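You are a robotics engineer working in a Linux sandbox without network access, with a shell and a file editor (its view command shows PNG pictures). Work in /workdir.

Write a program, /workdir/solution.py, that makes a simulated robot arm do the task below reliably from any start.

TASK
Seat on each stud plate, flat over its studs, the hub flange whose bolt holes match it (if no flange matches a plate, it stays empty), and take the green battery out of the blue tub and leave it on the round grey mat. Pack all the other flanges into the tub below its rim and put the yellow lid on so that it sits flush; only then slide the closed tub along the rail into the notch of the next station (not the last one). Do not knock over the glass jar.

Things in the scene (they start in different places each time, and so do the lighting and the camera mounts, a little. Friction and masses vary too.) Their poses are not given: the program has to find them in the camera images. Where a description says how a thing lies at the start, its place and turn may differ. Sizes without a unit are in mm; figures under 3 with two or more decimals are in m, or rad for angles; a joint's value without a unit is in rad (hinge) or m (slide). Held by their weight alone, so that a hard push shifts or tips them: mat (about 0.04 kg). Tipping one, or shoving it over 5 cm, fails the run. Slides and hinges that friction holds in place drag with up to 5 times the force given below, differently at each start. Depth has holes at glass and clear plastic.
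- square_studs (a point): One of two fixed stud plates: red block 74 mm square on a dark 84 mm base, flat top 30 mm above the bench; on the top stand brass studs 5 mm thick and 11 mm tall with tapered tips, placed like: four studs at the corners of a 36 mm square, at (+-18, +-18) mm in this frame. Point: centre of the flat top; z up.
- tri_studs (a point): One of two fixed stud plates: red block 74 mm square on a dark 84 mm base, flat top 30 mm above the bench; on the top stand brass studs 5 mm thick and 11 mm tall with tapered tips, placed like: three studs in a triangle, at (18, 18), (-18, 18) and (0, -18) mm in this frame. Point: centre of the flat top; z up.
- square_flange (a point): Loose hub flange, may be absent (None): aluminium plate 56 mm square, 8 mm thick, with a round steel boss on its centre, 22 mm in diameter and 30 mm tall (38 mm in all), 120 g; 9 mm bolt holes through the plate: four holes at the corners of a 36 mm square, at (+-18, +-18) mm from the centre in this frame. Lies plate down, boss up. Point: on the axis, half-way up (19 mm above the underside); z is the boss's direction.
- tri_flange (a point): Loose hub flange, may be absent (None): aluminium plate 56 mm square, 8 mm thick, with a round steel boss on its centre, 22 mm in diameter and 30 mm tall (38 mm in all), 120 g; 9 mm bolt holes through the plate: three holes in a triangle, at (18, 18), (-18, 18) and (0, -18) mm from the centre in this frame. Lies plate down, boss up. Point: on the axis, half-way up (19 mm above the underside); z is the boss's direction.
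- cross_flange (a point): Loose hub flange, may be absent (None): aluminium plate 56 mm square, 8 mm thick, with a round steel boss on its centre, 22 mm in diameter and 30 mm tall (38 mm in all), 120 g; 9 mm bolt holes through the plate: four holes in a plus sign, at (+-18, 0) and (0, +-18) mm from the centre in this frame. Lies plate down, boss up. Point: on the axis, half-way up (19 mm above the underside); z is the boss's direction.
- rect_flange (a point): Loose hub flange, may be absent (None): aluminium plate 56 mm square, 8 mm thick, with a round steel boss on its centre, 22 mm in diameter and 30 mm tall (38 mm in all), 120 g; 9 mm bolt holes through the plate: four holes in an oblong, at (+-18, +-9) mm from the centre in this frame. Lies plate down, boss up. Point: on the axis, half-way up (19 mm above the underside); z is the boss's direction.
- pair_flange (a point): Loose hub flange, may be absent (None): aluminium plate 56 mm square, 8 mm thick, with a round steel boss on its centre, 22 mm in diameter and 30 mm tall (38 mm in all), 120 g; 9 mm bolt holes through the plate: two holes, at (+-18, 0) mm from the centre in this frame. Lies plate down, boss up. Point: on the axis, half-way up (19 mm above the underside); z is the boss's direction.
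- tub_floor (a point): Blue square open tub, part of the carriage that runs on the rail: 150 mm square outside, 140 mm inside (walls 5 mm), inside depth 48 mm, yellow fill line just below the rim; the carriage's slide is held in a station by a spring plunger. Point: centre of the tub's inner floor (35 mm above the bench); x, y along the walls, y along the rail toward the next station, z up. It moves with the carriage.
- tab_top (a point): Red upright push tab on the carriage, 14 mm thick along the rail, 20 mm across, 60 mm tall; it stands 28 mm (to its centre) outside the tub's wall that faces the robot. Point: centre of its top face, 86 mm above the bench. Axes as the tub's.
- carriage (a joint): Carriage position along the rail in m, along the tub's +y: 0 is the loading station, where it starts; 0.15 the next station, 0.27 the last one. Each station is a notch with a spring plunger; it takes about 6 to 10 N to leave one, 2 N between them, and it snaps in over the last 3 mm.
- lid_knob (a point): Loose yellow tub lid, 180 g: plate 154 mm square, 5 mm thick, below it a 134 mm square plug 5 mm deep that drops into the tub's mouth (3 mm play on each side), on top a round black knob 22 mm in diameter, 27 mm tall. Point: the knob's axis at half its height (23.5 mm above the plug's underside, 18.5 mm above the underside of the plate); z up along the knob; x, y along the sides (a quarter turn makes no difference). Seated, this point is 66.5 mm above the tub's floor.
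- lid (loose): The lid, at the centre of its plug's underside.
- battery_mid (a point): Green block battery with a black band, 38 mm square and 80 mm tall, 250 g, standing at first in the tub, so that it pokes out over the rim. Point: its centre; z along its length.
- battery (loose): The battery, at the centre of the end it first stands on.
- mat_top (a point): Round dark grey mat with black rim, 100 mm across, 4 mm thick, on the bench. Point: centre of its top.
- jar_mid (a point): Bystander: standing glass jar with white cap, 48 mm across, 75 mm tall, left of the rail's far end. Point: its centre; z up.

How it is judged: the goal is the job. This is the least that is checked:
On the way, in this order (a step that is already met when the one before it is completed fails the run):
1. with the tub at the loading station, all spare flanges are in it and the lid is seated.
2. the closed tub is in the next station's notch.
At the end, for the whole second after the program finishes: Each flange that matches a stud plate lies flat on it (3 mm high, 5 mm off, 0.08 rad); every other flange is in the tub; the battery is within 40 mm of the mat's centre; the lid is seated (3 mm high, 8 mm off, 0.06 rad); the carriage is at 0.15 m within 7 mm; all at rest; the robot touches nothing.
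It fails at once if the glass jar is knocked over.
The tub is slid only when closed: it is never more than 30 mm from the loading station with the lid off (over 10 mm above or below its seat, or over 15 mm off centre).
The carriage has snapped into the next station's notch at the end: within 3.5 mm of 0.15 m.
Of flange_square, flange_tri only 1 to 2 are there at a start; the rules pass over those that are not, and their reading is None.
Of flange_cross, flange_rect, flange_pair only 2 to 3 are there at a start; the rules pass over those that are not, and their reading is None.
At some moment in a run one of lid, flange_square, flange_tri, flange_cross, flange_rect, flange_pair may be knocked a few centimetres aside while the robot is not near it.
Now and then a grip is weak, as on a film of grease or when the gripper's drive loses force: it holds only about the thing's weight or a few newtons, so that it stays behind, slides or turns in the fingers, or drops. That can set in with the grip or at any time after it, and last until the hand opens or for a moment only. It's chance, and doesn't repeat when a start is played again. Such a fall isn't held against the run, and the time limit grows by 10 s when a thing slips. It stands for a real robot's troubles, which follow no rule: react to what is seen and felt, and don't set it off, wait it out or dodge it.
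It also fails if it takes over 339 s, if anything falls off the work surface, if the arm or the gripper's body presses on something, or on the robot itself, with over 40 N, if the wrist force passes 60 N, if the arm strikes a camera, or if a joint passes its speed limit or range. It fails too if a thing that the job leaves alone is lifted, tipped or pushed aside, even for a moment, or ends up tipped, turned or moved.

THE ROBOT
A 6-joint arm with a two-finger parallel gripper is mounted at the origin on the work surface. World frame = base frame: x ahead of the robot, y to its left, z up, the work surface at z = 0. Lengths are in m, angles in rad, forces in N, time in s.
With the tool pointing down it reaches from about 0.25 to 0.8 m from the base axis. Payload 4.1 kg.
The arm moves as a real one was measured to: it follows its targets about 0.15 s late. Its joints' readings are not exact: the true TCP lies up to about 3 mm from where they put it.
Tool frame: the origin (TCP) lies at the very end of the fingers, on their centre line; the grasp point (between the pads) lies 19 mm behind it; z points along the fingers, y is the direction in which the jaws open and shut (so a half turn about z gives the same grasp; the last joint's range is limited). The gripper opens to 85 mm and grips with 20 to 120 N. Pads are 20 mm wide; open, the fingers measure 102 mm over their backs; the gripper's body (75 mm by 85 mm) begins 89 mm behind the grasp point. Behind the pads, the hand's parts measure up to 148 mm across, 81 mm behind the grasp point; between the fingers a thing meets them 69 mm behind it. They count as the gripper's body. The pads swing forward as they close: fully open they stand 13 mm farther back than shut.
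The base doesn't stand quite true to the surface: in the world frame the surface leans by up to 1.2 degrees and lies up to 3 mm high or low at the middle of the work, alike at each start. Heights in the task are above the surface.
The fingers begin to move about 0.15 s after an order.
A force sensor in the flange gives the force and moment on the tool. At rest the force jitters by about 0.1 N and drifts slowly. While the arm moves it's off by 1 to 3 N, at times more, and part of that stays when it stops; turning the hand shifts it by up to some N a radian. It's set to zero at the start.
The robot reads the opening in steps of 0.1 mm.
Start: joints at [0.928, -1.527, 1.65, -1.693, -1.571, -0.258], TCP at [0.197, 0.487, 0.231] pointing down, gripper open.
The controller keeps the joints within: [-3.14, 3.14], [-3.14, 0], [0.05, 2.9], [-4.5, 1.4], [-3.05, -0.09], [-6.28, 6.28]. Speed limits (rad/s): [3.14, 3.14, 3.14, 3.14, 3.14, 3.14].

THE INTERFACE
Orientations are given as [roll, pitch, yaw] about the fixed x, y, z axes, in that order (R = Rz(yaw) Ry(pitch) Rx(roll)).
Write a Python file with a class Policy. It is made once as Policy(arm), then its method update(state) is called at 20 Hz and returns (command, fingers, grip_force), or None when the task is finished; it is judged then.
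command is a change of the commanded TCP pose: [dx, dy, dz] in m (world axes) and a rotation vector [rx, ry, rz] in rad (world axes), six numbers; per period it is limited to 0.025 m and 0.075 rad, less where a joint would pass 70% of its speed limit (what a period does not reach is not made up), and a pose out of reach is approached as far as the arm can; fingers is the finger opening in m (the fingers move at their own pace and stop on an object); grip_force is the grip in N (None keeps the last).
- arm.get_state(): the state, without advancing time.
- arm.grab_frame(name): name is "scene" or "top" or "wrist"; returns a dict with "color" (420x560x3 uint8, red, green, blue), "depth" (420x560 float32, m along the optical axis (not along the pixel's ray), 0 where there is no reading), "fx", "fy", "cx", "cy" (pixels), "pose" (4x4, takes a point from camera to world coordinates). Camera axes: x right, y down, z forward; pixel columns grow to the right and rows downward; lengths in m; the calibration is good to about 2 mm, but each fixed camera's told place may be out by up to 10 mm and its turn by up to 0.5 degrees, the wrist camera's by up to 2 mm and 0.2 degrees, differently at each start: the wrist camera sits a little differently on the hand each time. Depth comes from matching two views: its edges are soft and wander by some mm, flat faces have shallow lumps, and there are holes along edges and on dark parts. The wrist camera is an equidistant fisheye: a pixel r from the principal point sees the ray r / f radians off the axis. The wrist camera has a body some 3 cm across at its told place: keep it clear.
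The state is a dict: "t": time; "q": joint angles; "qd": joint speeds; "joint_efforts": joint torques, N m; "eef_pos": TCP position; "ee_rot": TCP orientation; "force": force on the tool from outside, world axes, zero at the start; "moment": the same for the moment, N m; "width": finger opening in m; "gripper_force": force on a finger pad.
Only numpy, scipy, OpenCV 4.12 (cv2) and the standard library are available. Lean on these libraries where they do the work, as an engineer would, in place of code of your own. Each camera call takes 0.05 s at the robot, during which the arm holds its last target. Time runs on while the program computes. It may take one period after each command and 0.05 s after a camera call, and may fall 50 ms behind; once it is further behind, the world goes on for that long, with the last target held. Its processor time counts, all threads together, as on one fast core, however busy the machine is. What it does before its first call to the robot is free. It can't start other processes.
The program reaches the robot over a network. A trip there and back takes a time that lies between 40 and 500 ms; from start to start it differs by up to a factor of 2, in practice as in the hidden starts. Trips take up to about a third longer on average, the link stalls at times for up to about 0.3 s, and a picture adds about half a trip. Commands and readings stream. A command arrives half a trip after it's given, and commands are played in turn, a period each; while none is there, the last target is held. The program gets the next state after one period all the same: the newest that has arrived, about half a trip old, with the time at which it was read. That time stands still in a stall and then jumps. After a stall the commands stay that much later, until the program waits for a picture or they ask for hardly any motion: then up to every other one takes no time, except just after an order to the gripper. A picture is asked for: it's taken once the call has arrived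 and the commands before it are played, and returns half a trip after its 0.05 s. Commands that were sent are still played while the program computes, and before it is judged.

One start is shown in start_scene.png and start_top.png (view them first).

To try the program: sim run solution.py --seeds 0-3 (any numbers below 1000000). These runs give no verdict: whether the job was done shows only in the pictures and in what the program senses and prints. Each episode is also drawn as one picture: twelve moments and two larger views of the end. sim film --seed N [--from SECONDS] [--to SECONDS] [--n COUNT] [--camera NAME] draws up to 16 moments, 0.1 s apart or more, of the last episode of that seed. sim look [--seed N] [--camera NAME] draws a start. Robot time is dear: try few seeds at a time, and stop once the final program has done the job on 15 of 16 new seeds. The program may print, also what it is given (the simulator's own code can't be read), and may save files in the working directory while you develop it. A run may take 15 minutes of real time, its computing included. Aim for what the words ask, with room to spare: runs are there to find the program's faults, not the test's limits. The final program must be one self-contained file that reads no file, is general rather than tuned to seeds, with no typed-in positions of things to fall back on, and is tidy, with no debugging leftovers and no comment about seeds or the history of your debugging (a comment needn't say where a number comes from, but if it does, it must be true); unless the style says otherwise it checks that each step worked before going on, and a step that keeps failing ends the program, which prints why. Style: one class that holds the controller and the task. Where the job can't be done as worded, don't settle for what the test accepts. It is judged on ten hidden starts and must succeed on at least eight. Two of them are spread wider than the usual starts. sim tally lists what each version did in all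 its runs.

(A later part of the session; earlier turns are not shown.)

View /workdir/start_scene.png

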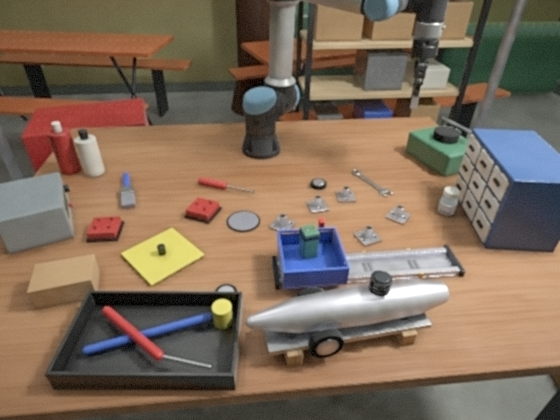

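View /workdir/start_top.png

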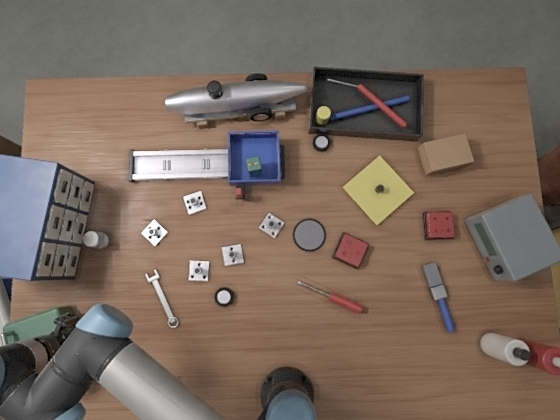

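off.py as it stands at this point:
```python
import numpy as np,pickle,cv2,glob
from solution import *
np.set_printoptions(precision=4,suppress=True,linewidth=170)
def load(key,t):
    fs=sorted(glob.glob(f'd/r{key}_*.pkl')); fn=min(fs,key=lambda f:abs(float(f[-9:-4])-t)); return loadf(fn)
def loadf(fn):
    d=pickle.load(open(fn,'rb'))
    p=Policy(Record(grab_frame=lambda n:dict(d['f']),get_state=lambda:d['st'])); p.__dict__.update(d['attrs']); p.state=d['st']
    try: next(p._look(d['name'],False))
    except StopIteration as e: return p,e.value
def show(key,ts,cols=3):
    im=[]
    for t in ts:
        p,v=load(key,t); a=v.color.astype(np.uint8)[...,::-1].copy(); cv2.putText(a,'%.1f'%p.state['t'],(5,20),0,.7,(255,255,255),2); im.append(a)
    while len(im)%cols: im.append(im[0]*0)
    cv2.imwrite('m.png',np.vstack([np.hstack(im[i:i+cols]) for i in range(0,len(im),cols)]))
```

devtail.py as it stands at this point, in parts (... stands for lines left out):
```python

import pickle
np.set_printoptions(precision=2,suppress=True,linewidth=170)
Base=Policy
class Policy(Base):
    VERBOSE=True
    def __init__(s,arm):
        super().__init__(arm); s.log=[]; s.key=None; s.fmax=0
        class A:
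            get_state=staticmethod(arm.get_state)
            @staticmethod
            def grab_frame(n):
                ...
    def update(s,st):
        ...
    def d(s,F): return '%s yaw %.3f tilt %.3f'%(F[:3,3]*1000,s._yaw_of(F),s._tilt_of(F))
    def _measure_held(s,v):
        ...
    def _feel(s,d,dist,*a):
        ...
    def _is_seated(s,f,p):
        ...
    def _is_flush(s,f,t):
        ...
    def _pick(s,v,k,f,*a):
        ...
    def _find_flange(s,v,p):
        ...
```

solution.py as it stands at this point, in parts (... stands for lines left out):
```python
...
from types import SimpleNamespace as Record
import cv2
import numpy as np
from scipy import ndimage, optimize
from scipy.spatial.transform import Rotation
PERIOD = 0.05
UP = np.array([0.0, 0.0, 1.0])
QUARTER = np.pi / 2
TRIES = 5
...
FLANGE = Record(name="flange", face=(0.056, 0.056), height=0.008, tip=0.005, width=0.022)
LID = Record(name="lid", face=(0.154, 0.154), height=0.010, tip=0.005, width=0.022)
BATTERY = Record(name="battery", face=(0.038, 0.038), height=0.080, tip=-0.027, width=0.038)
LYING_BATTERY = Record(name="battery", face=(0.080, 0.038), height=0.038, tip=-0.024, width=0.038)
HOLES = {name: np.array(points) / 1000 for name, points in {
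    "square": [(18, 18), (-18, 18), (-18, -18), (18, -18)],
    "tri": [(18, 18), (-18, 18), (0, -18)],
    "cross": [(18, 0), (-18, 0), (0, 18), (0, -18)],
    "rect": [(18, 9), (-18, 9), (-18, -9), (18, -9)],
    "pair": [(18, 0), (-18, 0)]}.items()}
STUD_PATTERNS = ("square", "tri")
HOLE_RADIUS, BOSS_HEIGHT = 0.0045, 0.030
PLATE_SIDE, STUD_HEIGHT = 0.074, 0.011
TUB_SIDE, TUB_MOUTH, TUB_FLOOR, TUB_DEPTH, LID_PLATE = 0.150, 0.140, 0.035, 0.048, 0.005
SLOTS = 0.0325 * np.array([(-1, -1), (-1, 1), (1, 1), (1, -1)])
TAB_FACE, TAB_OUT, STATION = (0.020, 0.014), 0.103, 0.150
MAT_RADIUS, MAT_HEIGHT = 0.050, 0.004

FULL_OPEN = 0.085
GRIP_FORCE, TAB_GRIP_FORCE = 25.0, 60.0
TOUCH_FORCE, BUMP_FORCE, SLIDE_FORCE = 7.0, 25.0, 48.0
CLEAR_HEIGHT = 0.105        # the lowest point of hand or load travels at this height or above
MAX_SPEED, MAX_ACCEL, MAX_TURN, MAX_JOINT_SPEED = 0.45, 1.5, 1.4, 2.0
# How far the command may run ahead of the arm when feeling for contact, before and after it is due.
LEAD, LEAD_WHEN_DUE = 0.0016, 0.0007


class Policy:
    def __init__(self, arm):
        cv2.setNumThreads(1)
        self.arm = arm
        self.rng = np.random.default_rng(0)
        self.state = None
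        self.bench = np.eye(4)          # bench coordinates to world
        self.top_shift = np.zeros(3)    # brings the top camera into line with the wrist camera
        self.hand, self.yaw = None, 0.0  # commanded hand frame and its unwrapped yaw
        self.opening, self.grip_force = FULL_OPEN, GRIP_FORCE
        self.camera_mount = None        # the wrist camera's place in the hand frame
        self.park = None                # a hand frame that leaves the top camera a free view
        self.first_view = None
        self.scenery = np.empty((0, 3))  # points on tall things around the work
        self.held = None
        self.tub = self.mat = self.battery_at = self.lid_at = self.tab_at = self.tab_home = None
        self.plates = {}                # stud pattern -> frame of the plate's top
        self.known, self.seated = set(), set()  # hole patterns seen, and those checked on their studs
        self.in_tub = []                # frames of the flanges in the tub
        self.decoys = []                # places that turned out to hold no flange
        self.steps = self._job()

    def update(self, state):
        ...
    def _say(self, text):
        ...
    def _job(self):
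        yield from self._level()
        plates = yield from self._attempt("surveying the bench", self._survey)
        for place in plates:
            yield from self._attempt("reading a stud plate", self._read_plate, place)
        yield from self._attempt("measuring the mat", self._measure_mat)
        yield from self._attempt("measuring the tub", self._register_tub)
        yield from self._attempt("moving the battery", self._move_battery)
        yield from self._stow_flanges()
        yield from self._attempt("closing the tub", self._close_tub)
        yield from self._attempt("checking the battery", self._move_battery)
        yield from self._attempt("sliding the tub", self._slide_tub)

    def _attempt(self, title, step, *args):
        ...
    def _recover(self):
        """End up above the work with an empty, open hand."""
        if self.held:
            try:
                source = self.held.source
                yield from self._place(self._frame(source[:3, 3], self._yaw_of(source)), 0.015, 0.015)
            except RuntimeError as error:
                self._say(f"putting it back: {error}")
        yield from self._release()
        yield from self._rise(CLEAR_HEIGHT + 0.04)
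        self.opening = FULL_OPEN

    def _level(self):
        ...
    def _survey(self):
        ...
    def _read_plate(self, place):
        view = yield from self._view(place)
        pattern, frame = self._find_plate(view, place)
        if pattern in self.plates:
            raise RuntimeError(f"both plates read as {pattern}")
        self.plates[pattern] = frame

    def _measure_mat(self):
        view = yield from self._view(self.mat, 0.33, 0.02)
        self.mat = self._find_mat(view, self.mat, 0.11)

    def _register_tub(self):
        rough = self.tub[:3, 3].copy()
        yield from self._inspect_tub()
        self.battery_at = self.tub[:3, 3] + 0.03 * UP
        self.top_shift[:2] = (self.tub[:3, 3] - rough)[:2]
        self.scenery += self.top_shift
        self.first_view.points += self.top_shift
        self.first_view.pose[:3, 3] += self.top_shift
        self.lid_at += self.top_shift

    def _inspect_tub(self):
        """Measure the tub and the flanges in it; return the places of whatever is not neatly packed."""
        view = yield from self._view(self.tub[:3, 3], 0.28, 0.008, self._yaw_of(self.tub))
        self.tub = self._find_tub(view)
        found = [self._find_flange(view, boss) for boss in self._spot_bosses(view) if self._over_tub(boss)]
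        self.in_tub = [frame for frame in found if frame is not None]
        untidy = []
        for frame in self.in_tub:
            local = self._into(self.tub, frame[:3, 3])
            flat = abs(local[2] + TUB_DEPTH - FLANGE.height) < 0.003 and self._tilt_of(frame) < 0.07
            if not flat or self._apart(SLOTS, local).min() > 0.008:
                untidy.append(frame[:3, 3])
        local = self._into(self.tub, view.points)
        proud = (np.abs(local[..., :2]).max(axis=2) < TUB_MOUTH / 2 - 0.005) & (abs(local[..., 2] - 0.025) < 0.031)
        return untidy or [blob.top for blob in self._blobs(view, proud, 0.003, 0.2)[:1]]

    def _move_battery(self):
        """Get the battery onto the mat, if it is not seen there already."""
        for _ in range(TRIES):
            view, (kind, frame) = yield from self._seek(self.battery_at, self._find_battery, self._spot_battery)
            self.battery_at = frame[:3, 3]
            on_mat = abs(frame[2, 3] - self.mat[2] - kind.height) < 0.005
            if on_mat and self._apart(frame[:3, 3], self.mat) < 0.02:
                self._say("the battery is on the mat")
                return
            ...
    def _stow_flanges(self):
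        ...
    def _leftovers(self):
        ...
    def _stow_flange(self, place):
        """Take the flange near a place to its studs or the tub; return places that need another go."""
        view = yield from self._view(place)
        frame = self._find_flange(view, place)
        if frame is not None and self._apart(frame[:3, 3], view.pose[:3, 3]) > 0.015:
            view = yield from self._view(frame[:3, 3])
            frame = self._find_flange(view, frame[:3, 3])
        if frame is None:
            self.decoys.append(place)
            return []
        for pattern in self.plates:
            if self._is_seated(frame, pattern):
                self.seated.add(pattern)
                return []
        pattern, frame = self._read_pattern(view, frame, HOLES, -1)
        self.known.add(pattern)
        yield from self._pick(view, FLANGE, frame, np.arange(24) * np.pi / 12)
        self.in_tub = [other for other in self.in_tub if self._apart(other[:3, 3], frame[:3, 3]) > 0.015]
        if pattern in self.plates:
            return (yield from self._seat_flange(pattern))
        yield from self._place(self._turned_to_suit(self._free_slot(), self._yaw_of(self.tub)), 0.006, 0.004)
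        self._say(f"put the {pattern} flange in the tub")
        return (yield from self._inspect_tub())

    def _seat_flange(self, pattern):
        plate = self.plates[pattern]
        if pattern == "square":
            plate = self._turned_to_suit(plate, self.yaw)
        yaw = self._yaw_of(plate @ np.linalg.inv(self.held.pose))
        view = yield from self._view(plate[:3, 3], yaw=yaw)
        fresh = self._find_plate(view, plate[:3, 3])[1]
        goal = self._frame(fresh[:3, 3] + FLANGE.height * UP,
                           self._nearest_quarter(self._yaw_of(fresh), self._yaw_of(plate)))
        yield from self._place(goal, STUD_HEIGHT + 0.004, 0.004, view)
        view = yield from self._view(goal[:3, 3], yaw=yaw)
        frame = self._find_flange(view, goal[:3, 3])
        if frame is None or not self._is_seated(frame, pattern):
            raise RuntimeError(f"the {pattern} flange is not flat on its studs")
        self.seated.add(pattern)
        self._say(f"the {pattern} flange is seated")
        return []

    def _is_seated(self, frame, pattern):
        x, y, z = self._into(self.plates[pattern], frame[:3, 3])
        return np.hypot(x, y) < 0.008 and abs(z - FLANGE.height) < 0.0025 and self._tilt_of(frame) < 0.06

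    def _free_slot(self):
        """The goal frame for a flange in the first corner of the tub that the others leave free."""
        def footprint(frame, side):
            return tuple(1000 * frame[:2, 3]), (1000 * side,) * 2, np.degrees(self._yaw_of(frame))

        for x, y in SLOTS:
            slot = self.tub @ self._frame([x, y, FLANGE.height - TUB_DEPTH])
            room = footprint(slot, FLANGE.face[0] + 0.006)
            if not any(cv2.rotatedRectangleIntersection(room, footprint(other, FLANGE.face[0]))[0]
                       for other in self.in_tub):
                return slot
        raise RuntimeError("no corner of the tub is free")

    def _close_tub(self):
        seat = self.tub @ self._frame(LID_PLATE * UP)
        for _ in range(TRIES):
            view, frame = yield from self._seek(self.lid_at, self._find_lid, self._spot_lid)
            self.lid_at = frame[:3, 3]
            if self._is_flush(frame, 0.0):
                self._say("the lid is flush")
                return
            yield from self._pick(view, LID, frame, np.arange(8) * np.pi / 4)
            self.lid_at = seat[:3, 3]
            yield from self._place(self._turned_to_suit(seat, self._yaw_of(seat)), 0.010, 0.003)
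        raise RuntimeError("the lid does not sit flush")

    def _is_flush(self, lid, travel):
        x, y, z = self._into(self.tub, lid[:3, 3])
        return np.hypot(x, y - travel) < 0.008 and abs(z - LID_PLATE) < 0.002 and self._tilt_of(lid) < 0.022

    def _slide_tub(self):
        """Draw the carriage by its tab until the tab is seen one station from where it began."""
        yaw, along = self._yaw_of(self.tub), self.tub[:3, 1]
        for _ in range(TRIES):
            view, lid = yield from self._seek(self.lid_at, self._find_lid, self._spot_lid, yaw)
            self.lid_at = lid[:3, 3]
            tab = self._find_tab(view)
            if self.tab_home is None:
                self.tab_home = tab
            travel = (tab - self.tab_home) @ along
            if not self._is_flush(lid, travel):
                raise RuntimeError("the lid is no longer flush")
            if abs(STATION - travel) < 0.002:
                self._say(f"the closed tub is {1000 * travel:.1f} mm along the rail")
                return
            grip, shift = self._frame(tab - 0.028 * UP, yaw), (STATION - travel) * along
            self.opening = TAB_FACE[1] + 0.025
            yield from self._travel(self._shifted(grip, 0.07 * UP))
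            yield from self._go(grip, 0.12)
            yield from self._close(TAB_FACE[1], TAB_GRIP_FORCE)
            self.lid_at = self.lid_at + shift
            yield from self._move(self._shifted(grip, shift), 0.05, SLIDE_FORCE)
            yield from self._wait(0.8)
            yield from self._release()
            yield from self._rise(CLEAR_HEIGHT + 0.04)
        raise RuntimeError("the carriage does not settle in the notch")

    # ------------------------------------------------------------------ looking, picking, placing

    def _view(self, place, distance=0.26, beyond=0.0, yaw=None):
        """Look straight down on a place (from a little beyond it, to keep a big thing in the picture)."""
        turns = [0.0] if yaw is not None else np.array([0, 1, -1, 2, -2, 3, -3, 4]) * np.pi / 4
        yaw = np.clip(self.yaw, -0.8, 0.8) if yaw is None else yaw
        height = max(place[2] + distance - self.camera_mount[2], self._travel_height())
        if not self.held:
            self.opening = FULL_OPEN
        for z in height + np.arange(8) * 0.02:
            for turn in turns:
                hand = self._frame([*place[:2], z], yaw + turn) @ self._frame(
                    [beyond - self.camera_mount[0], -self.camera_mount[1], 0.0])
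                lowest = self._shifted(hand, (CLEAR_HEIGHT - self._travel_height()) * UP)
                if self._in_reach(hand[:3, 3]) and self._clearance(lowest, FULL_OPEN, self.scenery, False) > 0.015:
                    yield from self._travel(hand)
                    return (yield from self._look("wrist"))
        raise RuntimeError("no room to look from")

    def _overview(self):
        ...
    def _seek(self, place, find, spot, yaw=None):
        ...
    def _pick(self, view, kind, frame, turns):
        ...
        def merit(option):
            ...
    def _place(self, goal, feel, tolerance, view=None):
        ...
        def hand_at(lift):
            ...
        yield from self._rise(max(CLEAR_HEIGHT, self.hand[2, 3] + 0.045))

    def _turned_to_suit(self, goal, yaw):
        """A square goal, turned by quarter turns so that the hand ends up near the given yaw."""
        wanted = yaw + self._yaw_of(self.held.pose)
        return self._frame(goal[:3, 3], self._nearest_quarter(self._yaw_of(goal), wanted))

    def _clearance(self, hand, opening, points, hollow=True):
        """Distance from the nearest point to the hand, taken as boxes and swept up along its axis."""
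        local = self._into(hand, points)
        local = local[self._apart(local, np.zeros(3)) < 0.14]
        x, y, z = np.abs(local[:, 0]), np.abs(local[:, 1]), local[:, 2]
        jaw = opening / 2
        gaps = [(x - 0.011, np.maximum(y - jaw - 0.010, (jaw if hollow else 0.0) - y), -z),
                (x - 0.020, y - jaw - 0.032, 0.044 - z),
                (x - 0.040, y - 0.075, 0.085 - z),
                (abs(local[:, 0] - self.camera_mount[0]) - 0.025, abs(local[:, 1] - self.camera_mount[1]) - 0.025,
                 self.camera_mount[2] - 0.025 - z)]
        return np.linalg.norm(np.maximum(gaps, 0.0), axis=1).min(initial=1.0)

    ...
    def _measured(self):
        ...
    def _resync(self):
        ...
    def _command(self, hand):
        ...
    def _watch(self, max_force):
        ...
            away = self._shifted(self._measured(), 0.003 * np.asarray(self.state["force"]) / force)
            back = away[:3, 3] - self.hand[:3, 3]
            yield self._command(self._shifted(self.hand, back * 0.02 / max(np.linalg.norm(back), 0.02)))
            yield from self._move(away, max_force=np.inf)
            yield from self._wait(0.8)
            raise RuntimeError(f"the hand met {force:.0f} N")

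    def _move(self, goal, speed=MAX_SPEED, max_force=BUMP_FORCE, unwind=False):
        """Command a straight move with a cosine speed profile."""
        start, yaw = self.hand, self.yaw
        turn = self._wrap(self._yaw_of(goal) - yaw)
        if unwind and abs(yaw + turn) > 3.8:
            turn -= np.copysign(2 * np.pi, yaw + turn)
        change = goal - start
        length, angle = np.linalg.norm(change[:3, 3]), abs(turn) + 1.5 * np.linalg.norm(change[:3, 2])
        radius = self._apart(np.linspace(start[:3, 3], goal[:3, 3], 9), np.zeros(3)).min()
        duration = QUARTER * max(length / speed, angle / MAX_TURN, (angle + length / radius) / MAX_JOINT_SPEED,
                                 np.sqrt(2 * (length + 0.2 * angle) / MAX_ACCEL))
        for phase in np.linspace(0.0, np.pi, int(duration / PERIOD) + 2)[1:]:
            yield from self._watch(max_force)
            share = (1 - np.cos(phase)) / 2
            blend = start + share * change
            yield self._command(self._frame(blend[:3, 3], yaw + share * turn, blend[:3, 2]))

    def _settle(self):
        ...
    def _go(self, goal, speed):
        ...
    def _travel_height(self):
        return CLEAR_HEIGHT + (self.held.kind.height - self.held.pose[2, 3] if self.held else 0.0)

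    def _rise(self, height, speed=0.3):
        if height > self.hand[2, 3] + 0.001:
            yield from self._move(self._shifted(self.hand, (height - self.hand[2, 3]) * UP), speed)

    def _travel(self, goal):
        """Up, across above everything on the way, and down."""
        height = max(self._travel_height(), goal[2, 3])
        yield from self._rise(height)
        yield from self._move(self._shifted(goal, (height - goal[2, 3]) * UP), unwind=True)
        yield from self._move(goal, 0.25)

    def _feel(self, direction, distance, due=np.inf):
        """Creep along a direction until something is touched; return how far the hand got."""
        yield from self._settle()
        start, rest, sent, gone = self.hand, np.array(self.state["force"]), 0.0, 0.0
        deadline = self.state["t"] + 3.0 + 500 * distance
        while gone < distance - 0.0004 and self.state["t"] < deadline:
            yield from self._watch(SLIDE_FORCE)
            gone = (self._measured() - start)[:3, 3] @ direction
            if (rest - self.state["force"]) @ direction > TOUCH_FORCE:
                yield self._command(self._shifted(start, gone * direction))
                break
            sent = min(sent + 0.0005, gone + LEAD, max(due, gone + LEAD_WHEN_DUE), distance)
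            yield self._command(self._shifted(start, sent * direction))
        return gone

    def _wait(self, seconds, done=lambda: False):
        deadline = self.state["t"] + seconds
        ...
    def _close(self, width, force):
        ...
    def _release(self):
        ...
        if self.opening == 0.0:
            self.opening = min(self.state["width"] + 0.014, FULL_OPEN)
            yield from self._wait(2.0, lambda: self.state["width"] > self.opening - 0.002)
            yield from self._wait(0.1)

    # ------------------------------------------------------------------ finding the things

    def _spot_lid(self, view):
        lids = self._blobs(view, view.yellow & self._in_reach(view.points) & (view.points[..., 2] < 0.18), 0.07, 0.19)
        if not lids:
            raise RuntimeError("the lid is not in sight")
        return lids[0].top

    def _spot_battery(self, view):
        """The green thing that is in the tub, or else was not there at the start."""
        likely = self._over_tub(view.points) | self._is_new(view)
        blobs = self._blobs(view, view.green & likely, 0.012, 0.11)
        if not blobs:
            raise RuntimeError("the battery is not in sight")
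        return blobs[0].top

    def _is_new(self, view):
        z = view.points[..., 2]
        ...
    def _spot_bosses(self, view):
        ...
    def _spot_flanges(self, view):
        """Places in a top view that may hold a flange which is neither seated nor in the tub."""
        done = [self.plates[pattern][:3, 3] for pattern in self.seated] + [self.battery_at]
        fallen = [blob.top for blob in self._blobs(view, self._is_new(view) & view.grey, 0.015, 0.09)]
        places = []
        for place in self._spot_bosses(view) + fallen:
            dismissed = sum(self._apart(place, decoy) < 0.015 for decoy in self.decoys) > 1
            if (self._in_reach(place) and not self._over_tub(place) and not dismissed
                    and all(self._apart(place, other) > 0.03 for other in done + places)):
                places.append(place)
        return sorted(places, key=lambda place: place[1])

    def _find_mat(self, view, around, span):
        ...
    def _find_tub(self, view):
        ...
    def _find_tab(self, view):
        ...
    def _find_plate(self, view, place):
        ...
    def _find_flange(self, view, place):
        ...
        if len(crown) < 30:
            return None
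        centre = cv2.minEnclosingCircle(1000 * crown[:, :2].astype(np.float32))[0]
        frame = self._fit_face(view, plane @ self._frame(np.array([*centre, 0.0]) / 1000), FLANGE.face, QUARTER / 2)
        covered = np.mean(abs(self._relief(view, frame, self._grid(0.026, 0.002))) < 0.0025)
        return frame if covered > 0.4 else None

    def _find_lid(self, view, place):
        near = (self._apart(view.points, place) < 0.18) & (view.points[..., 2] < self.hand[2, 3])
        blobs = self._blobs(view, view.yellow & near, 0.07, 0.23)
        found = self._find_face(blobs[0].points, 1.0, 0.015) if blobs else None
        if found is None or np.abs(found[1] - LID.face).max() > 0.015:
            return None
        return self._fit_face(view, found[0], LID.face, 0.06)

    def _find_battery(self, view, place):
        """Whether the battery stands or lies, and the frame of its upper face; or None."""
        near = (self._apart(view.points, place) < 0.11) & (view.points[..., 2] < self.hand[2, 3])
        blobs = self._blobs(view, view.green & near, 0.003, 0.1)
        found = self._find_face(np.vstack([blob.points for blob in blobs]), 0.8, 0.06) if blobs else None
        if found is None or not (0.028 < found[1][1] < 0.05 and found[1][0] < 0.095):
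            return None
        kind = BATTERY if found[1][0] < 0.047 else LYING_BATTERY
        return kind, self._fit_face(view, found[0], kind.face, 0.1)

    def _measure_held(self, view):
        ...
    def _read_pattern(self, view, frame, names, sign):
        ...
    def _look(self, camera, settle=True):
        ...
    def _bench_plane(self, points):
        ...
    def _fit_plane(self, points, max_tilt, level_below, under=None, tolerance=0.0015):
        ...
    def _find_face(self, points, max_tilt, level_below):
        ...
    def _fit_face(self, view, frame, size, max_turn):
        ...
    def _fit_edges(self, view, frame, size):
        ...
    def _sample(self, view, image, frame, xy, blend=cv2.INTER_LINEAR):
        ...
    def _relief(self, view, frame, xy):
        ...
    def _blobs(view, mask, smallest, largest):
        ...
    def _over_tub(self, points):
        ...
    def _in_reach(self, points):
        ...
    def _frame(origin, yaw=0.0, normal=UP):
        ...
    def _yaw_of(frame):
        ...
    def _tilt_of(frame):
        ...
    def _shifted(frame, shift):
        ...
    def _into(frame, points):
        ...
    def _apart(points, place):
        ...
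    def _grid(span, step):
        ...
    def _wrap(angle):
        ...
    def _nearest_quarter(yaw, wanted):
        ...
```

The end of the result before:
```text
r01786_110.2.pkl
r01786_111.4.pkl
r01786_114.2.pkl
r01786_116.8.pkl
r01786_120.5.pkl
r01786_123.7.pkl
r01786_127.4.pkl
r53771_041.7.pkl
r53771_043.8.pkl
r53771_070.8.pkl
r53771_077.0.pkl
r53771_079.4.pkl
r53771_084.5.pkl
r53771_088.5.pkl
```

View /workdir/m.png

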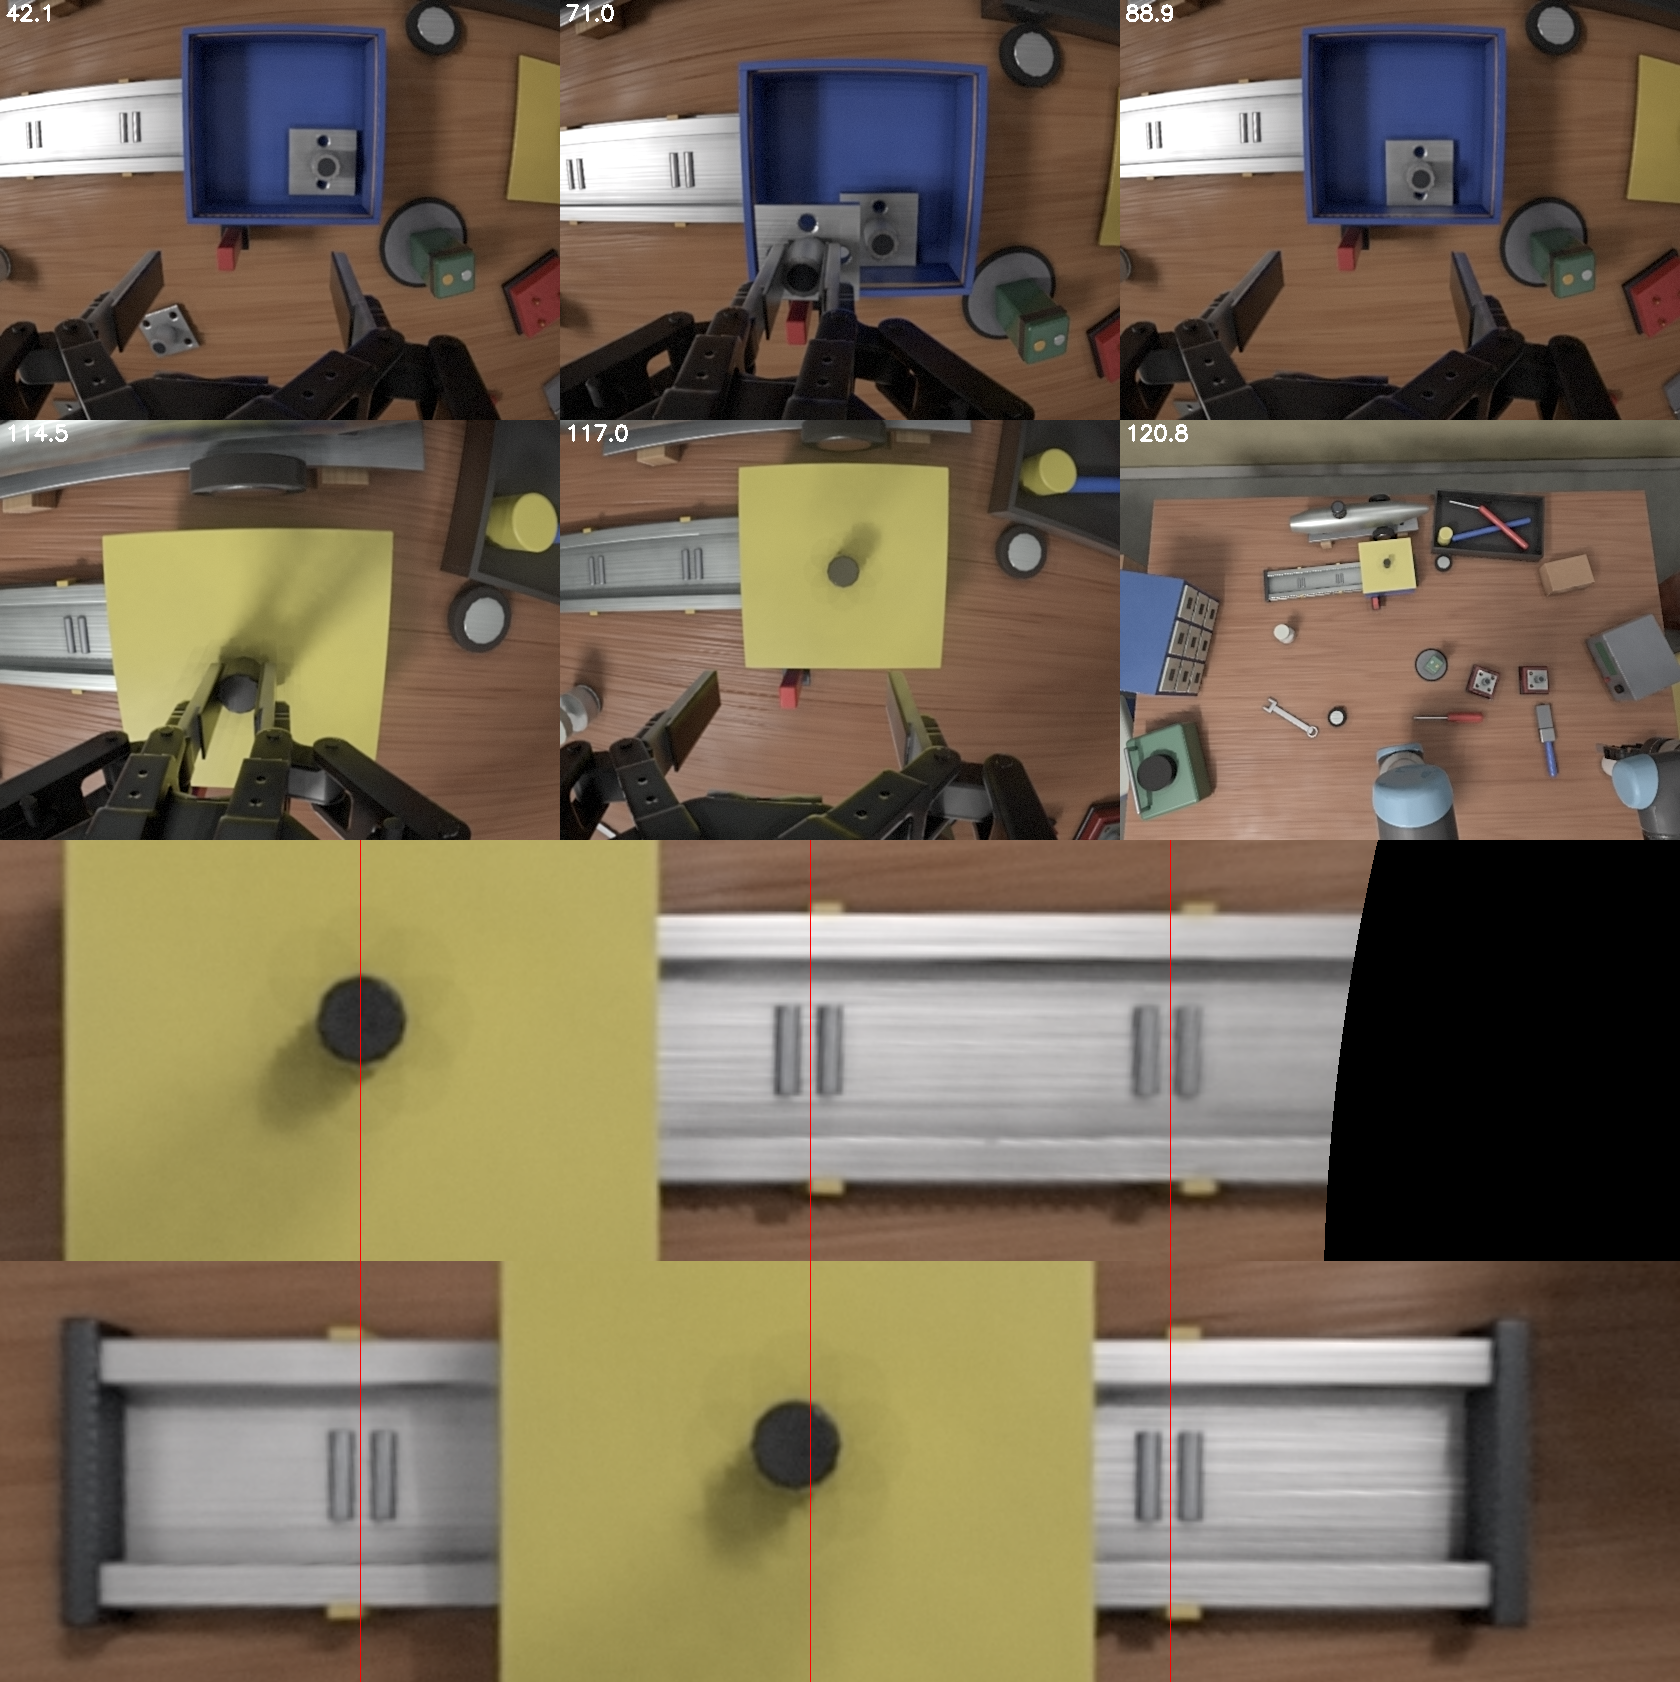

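```bash
cd /workdir; python3 -c "
from off import *
o=[];o2=[]
for k,t in(('16238',116.7),('16238',128),('53771',172),('72128',96.5)):
  p,v=load(k,t);tab=p._find_tab(v);F=p._frame(tab,p._yaw_of(p.tub));print(p._into(p.tub,tab))
  g=p._grid(.021,.0001)[:420,:420]
  a=np.nan_to_num(p._sample(v,v.color,F,g))[...,::-1].astype(np.uint8).copy()
  r=cv2.applyColorMap(np.clip(np.nan_to_num(p._relief(v,F,g),nan=-1)/.02*255+200,0,255).astype(np.uint8),cv2.COLORMAP_TURBO)
  for i in(a,r):cv2.rectangle(i,(110,140),(310,280),(0,255,0),1)
  o.append(a);o2.append(r)
b=[]
for t in(117,120.8,104):
  p,v=load('01786',t);a=v.color.astype(np.uint8)[...,::-1].copy();a[v.yellow]=0,255,255;a[v.red]=0,0,255;a[v.grey]=255,0,255;b.append(a)
cv2.imwrite('m.png',np.vstack([np.hstack(o),np.hstack(o2),np.hstack(b)]))"
```

View /workdir/m.png

```text
[-0.1032  0.0445  0.003 ]
[-0.1019  0.1913  0.0031]
[-0.1024  0.0442  0.0033]
[-0.1022  0.0454  0.0036]
```

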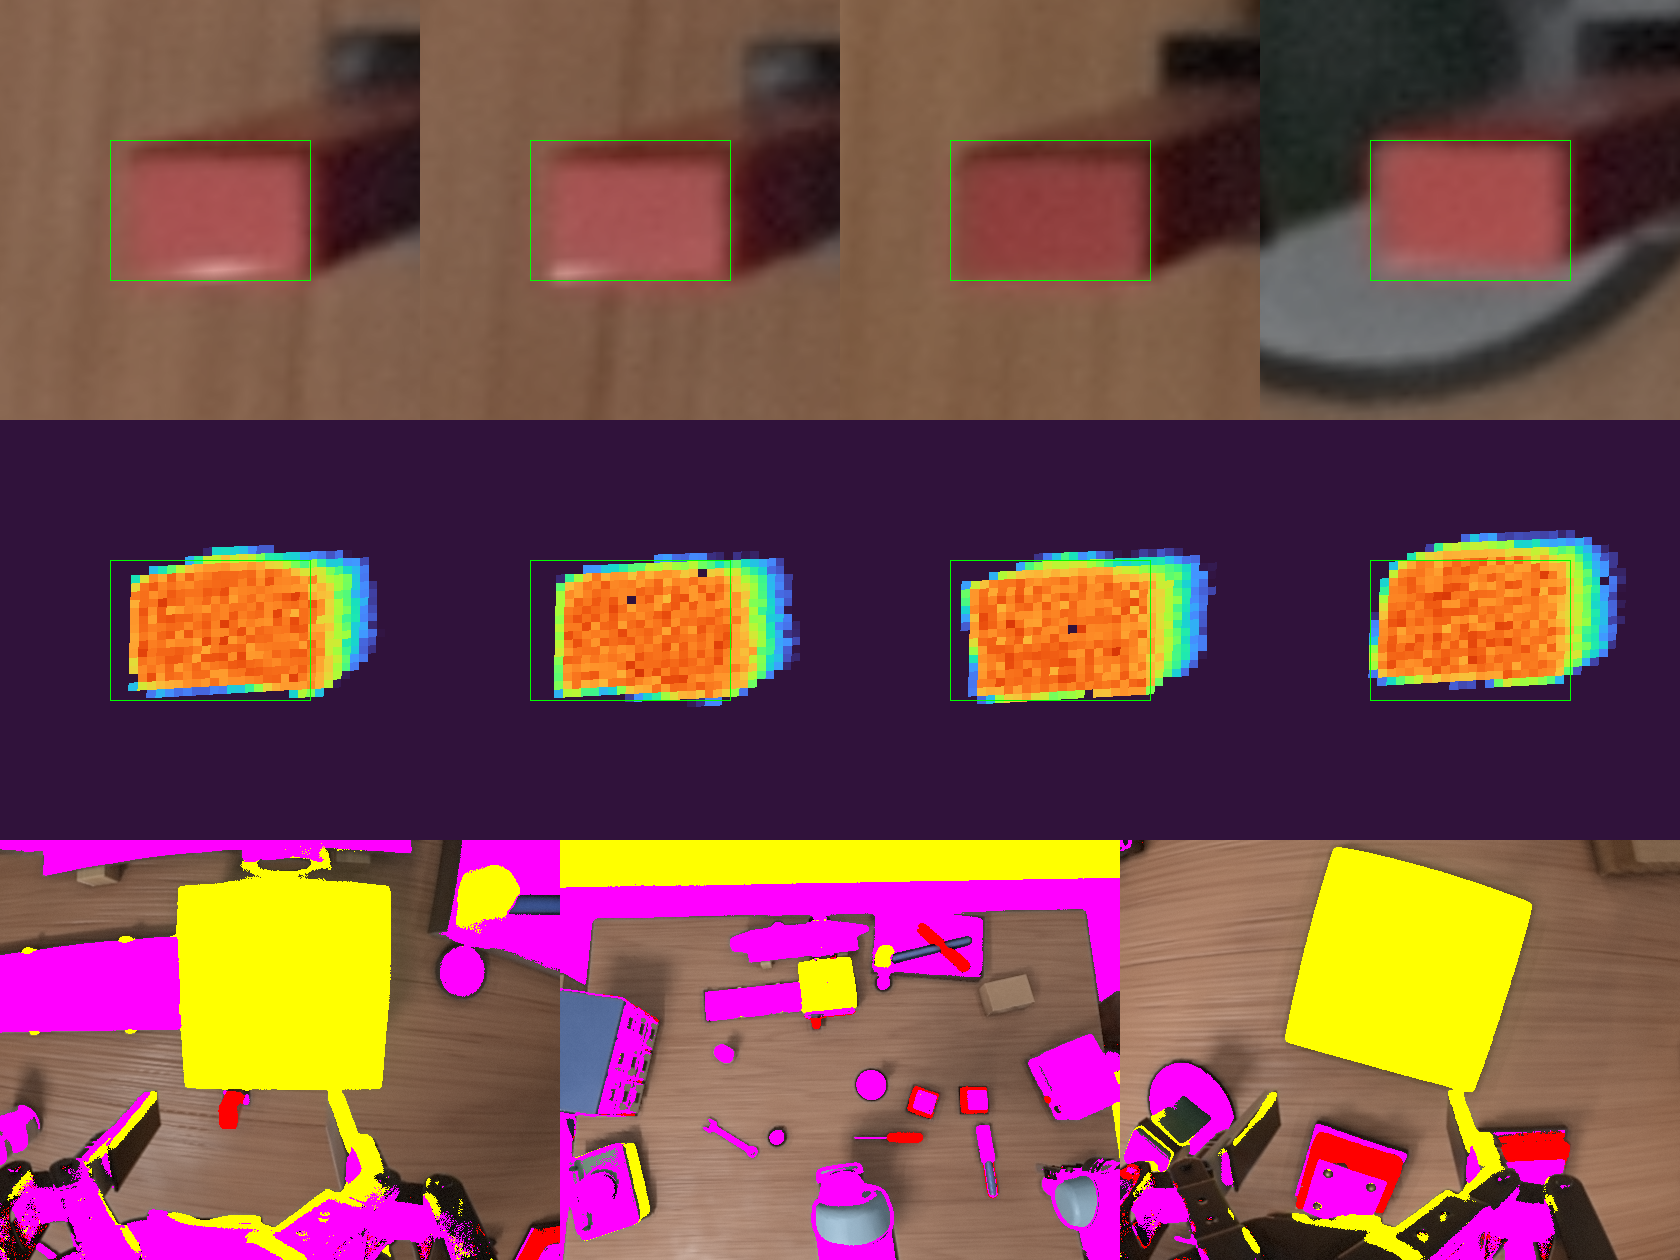

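```bash
cd /workdir; cat > ed.py <<'E'
class F:
    def __init__(s,fn): s.fn=fn; s.s=open(fn).read()
    def rep(s,a,b):
        assert s.s.count(a)==1,(s.s.count(a),a)
        s.s=s.s.replace(a,b); open(s.fn,'w').write(s.s)
    def fun(s,name,new):
        import re
        a=s.s.index("    def %s("%name); m=re.compile(r"\n\n    (def |# ---|@)").search(s.s,a)
        s.s=s.s[:a]+new.strip('\n')+s.s[m.start():]; open(s.fn,'w').write(s.s)
E
python3 - <<'E'
from ed import F
f=F('solution.py')
f.rep("GRIP_FORCE, TAB_GRIP_FORCE = 25.0, 60.0","GRIP_FORCE, TAB_GRIP_FORCE = 22.0, 60.0")
f.rep("CLEAR_HEIGHT = 0.105 ","SLIDE_GIVE = 0.002          # the carriage ends about this far short of where the hand draws it\nCLEAR_HEIGHT = 0.115 ")
f.rep(" = self.tab_at = self.tab_home"," = self.tab_home")
f.rep("""        yield from self._attempt("closing the tub", self._close_tub)
        yield from self._attempt("checking the battery", self._move_battery)
""","""        yield from self._attempt("checking the battery", self._move_battery)
        yield from self._attempt("closing the tub", self._close_tub)
""")
f.fun("_inspect_tub",'''
    def _inspect_tub(self):
        """Measure the tub, its flanges and its free corners; return the places of what must be packed anew."""
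        view = yield from self._view(self.tub[:3, 3], 0.28, 0.008, self._yaw_of(self.tub))
        self.tub = self._find_tub(view)
        found = [self._find_flange(view, boss) for boss in self._spot_bosses(view) if self._over_tub(boss)]
        self.in_tub = [frame for frame in found if frame is not None]
        local = self._into(self.tub, view.points)
        inside = (np.abs(local[..., :2]).max(axis=2) < TUB_MOUTH / 2 - 0.005) & (local[..., 2] < 0.055)
        contents = local[inside & (local[..., 2] > 0.005 - TUB_DEPTH), :2]
        self.free_slots = [self.tub @ self._frame([*slot, FLANGE.height - TUB_DEPTH]) for slot in SLOTS
                           if np.sum(np.abs(contents - slot).max(axis=1) < FLANGE.face[0] / 2 + 0.003) < 25]
        untidy = [frame[:3, 3] for frame in self.in_tub if self._tilt_of(frame) > 0.07
                  or frame[2, 3] > self.tub[2, 3] - TUB_DEPTH + FLANGE.height + 0.003]
        if not self.free_slots and len(self.in_tub) < len(SLOTS) - 1:
            untidy += [frame[:3, 3] for frame in self.in_tub
                       if self._apart(SLOTS, self._into(self.tub, frame[:3, 3])).min() > 0.005]
        proud = [blob.top for blob in self._blobs(view, inside & (local[..., 2] > -0.006), 0.003, 0.2)]
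        return (untidy + proud)[:1]
''')
f.rep("        self.decoys = [] ","        self.free_slots = []            # goal frames for a flange in the tub's empty corners\n        self.decoys = [] ")
f.rep("""        self.in_tub = [other for other in self.in_tub if self._apart(other[:3, 3], frame[:3, 3]) > 0.015]
        if pattern in self.plates:
            return (yield from self._seat_flange(pattern))
        yield from self._place(self._turned_to_suit(self._free_slot(), self._yaw_of(self.tub)), 0.006, 0.004)
""","""        if pattern in self.plates:
            yield from self._seat_flange(pattern)
            return []
        yield from self._inspect_tub()
        if not self.free_slots:
            raise RuntimeError("no corner of the tub is free")
        yield from self._place(self._turned_to_suit(self.free_slots[0], self._yaw_of(self.tub)), 0.006, 0.004)
""")
f.rep("""flange is seated")
        return []
""","""flange is seated")
""")
a=f.s.index("    def _free_slot(");b=f.s.index("    def _close_tub(");f.rep(f.s[a:b],"")
f.fun("_slide_tub",'''
    def _slide_tub(self):
        """Draw the carriage by its tab until the tab is seen one station from where it began."""
        yaw, along, give = self._yaw_of(self.tub), self.tub[:3, 1], SLIDE_GIVE
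        for pull in range(TRIES):
            view, lid = yield from self._seek(self.lid_at, self._find_lid, self._spot_lid, yaw)
            self.lid_at = lid[:3, 3]
            if self.tab_home is None and not self._is_flush(lid, 0.0):
                yield from self._close_tub()
                continue
            tab = self._find_tab((yield from self._view(self._find_tab(view), 0.24, yaw=yaw)))
            if self.tab_home is None:
                self.tab_home = tab
            to_go = STATION - (tab - self.tab_home) @ along
            if not self._is_flush(lid, STATION - to_go):
                raise RuntimeError("the lid is no longer flush")
            if abs(to_go) < 0.0015:
                self._say(f"the closed tub is {1000 * (STATION - to_go):.1f} mm along the rail")
                return
            if pull and abs(to_go) < 0.005:
                give = np.clip(give + to_go, -0.003, 0.006)
            grip = self._frame(tab - 0.028 * UP, yaw)
            self.opening = TAB_FACE[1] + 0.025
            yield from self._travel(self._shifted(grip, 0.07 * UP))
            yield from self._go(grip, 0.12)
            yield from self._close(TAB_FACE[1], TAB_GRIP_FORCE)
            self.lid_at = self.lid_at + to_go * along
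            yield from self._move(self._shifted(grip, (to_go + give) * along), 0.05, SLIDE_FORCE)
            yield from self._wait(0.8)
            yield from self._release()
            yield from self._rise(CLEAR_HEIGHT + 0.03)
        raise RuntimeError("the carriage does not settle in the notch")
''')
f.rep("self._rise(CLEAR_HEIGHT + 0.04)","self._rise(CLEAR_HEIGHT + 0.03)")
f.rep("""                lowest = self._shifted(hand, (CLEAR_HEIGHT - self._travel_height()) * UP)
                if self._in_reach(hand[:3, 3]) and self._clearance(lowest, FULL_OPEN, self.scenery, False) > 0.015:
""","""                if self._in_reach(hand[:3, 3]) and self._is_clear(hand):
""")
f.rep("    def _clearance(self,",'''    def _is_clear(self, hand):
        """Whether the hand, open or loaded, stays well away from the tall things around the work."""
        lowest = self._shifted(hand, (CLEAR_HEIGHT - self._travel_height()) * UP)
        return self._clearance(lowest, FULL_OPEN, self.scenery, hollow=False) > 0.02

    def _clearance(self,''')
f.fun("_travel",'''
    def _travel(self, goal):
        """Up, across above everything on the way (and round the robot's base), and down."""
        line = np.linspace(self.hand[:3, 3], goal[:3, 3], 15)
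        radii = self._apart(line, np.zeros(3))
        yaws = self.yaw + np.linspace(0.0, self._turn_to(goal, True), len(line))
        height = max(self._travel_height(), goal[2, 3])
        if radii.min() < min(0.27, radii[0] - 0.02, radii[-1] - 0.02):
            nearest = radii.argmin()
            yield from self._travel(self._frame([*(0.36 * line[nearest, :2] / radii.min()), height], yaws[nearest]))
            yield from self._travel(goal)
            return
        for (x, y, _), yaw in zip(line, yaws):
            while not self._is_clear(self._frame([x, y, height], yaw)):
                height += 0.02
        yield from self._rise(height)
        yield from self._move(self._shifted(goal, (height - goal[2, 3]) * UP), unwind=True)
        yield from self._move(goal, 0.25)
''')
f.rep("""        start, yaw = self.hand, self.yaw
        turn = self._wrap(self._yaw_of(goal) - yaw)
        if unwind and abs(yaw + turn) > 3.8:
            turn -= np.copysign(2 * np.pi, yaw + turn)
""","""        start, yaw, turn = self.hand, self.yaw, self._turn_to(goal, unwind)
""")
f.rep("    def _move(self,",'''    def _turn_to(self, goal, unwind):
        """The turn to a goal's yaw: the short way, or with unwind the way that keeps the last joint in range."""
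        turn = self._wrap(self._yaw_of(goal) - self.yaw)
        return turn - np.copysign(2 * np.pi, self.yaw + turn) if unwind and abs(self.yaw + turn) > 3.8 else turn

    def _move(self,''')
f.fun("_spot_lid",'''
    def _spot_lid(self, view):
        """The middle of the lid-sized window that holds most yellow."""
        yellow = view.yellow & self._in_reach(view.points) & (view.points[..., 2] < 0.18)
        half = int(LID.face[0] / 2 * view.fx / view.pose[2, 3])
        share = cv2.blur(yellow.astype(np.float32), (2 * half + 1,) * 2)
        if share.max() < 0.3:
            raise RuntimeError("the lid is not in sight")
        window = ndimage.maximum_filter(share == share.max(), 3 * half)
        return np.median(view.points[yellow & window], axis=0).astype(float)
''')
f.fun("_find_lid",'''
    def _find_lid(self, view, place):
        near = (self._apart(view.points, place) < 0.18) & (view.points[..., 2] < self.hand[2, 3])
        found = self._find_face(view, view.yellow & near, 1.0, 0.015, 0.07)
        if found is None or np.abs(found[1] - LID.face).max() > 0.015:
            return None
        return self._fit_face(view, found[0], LID.face, 0.06)
''')
f.rep("""        blobs = self._blobs(view, view.green & near, 0.003, 0.1)
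        found = self._find_face(np.vstack([blob.points for blob in blobs]), 0.8, 0.06) if blobs else None
""","""        found = self._find_face(view, view.green & near, 0.8, 0.06, 0.005)
""")
f.fun("_find_face",'''
    def _find_face(self, view, mask, max_tilt, level_below, smallest):
        """Frame (x along the longer side) and size of the main flat face within a mask, or None."""
        plane = self._fit_plane(view.points[mask], max_tilt, level_below)
        if plane is None:
            return None
        patches = self._blobs(view, mask & (abs(self._into(plane, view.points)[..., 2]) < 0.003), smallest, 0.3)
        if not patches:
            return None
        local = self._into(plane, np.vstack([patch.points for patch in patches]))
        centre, size, angle = cv2.minAreaRect(local[abs(local[:, 2]) < 0.003, :2].astype(np.float32))
        yaw = np.radians(angle) + QUARTER * (size[1] > size[0])
        return plane @ self._frame([*centre, 0.0], yaw), np.sort(size)[::-1]
''')
f.rep("for place in self._spot_bosses(view) + fallen:","for place in [boss for boss in self._spot_bosses(view) if boss[2] < 0.055] + fallen:")
g=F('devtail.py');g.rep("VERBOSE=True","VERBOSE=False")
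E
cat > droptail.py <<'E'

Dev=Policy
class Policy(Dev):
    # test harness: the jaws are opened by order at chosen moments to exercise the recovery
    PLAN={('battery',1):1.1,('flange',1):2.6,('flange',3):2.2,('lid',1):2.3}
    def __init__(s,arm): super().__init__(arm); s.cnt={}; s.cur=None; s.tdrop=None
    def update(s,st):
        r=super().update(st)
        if r is None: return r
        if s.held and s.held is not s.cur:
            s.cur=s.held; n=s.held.kind.name; s.cnt[n]=s.cnt.get(n,0)+1
            if (n,s.cnt[n]) in s.PLAN: s.tdrop=st['t']+s.PLAN[n,s.cnt[n]]
        if s.tdrop and s.tdrop<st['t']:
            if st['t']>s.tdrop+.3: s._say('  INJECTED DROP near %s'%(s._measured()[:3,3]*1000)); s.tdrop=None
            return r[0],s.cur.kind.width+.008,r[2]
        return r
E
rm d/r*; cat solution.py devtail.py droptail.py > drop.py; time sim run drop.py --seeds 1,4,6,7
```

```text
seed 1: ran (73.43 s, 0.63 s of it while the program computed)
  peaks (forces smoothed over 0.04 s; joint_speed as a share of its limit): {'wrist_N': 19.12, 'joint_speed': 0.48}
  printed:
    key 01786
    [ 16.8 s]   INJECTED DROP near [608.74  10.64 168.48]
    [ 17.3 s] moving the battery: the battery slipped out of the fingers
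    [ 44.4 s] the battery is on the mat
    [ 53.0 s]   INJECTED DROP near [636.18  60.89 172.64]
    [ 53.5 s] stowing a flange: the flange slipped out of the fingers
    [ 56.8 s]   no flange at [715.83  53.43  85.07]
    [ 58.9 s]   no flange at [715.55  53.33  85.06]
    [ 61.0 s]   no flange at [715.5   53.64  85.09]
    [ 63.2 s]   no flange at [715.45  53.34  85.04]
    [ 65.2 s]   no flange at [715.37  53.43  84.98]
    [ 67.1 s]   no flange at [715.48  53.72  85.11]
    [ 69.0 s]   no flange at [715.78  53.35  85.08]
    [ 71.0 s]   no flange at [715.4   53.57  85.  ]
    [ 72.0 s] giving up: the flanges keep going astray
seed 4: ran (124.36 s, 0.62 s of it while the program computed)
  peaks (forces smoothed over 0.04 s; joint_speed as a share of its limit): {'wrist_N': 14.7, 'joint_speed': 0.59}
  printed:
    key 44195
    [ 29.8 s]   INJECTED DROP near [571.2  -12.52 168.13]
    [ 30.4 s] moving the battery: the battery slipped out of the fingers
    [ 55.6 s]   held battery [ 4.08 -1.13 27.1 ] yaw 3.139 tilt 0.001 w 36.9
    [ 58.3 s]   held battery [ 3.16 -2.34 27.14] yaw -3.071 tilt 0.001 w 36.9
    [ 61.0 s]   held battery [ 4.2  -1.4  27.12] yaw -3.135 tilt 0.001 w 36.9
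    [ 63.6 s] the battery is on the mat
    [ 71.7 s]   held flange [-11.8   -0.27   4.61] yaw 1.933 tilt 0.122 w 30.0
    [ 71.7 s]   INJECTED DROP near [ 432.46 -307.57  128.  ]
    [ 72.2 s] stowing a flange: the flange slipped out of the fingers
    [ 96.5 s]   seat [0.16 0.2  8.22] yaw -0.009 tilt 0.000
    [ 96.5 s] the tri flange is seated
    [105.3 s]   INJECTED DROP near [578.62 131.5  172.25]
    [105.9 s] stowing a flange: the flange slipped out of the fingers
    [108.0 s]   no flange at [691.54 140.93  84.73]
    [110.8 s]   no flange at [691.39 141.08  84.72]
    [113.6 s]   no flange at [691.56 140.92  84.82]
    [116.3 s]   no flange at [691.33 140.95  84.83]
    [118.9 s]   no flange at [691.28 141.37  84.71]
    [121.6 s]   no flange at [691.41 141.26  84.79]
    [123.0 s] giving up: the flanges keep going astray
seed 6: ran (72.64 s, 0.79 s of it while the program computed)
  peaks (forces smoothed over 0.04 s; joint_speed as a share of its limit): {'wrist_N': 17.02, 'joint_speed': 0.54}
  printed:
    key 99552
    [ 18.7 s]   INJECTED DROP near [591.55   6.5  168.46]
    [ 19.7 s]   held battery [-4.44  3.53 27.31] yaw 1.571 tilt 0.682 w 0.0
    [ 19.7 s] moving the battery: the battery slipped out of the fingers
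    [ 40.7 s] the battery is on the mat
    [ 48.5 s]   INJECTED DROP near [584.3   43.68 172.4 ]
    [ 49.2 s] stowing a flange: the flange slipped out of the fingers
    [ 51.4 s]   no flange at [697.08  22.86  84.92]
    [ 53.9 s]   no flange at [697.04  23.43  84.93]
    [ 56.6 s]   no flange at [696.93  23.4   84.93]
    [ 59.2 s]   no flange at [697.06  23.59  84.9 ]
    [ 61.9 s]   no flange at [697.12  23.01  84.89]
    [ 64.5 s]   no flange at [697.09  23.25  84.82]
    [ 67.1 s]   no flange at [697.    23.31  84.89]
    [ 69.8 s]   no flange at [697.08  23.44  84.89]
    [ 71.2 s] giving up: the flanges keep going astray
seed 7: ran (82.06 s, 0.2 s of it while the program computed)
  peaks (forces smoothed over 0.04 s; joint_speed as a share of its limit): {'wrist_N': 19.17, 'joint_speed': 0.55}
  printed:
    key 15690
    [ 17.8 s]   INJECTED DROP near [581.58  77.96 168.31]
    [ 18.4 s] moving the battery: the battery slipped out of the fingers
    [ 20.7 s]   pick battery [451.53  -7.77  38.67] yaw 0.452 tilt 0.135
    [ 48.6 s] the battery is on the mat
    [ 56.2 s]   INJECTED DROP near [581.72 172.05 171.39]
    [ 56.7 s] stowing a flange: no corner of the tub is free
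    [ 57.2 s] putting it back: the flange slipped out of the fingers
    [ 61.1 s]   no flange at [639.12 135.11  84.02]
    [ 63.7 s]   no flange at [639.41 135.32  83.94]
    [ 66.2 s]   no flange at [639.27 135.34  83.97]
    [ 68.8 s]   no flange at [639.23 135.18  83.96]
    [ 71.4 s]   no flange at [639.09 135.3   83.95]
    [ 74.0 s]   no flange at [639.22 135.29  83.99]
    [ 76.7 s]   no flange at [639.1  135.09  83.86]
    [ 79.2 s]   no flange at [638.83 135.29  83.94]
    [ 80.7 s] giving up: the flanges keep going astray
seed 1 drawn, picture: /workdir/pics/film_29_1.png
seed 4 drawn, picture: /workdir/pics/film_29_4.png
seed 6 drawn, picture: /workdir/pics/film_29_6.png
seed 7 drawn, picture: /workdir/pics/film_29_7.png
4 run

real	3m19.832s
user	0m0.028s
sys	0m0.012s
```

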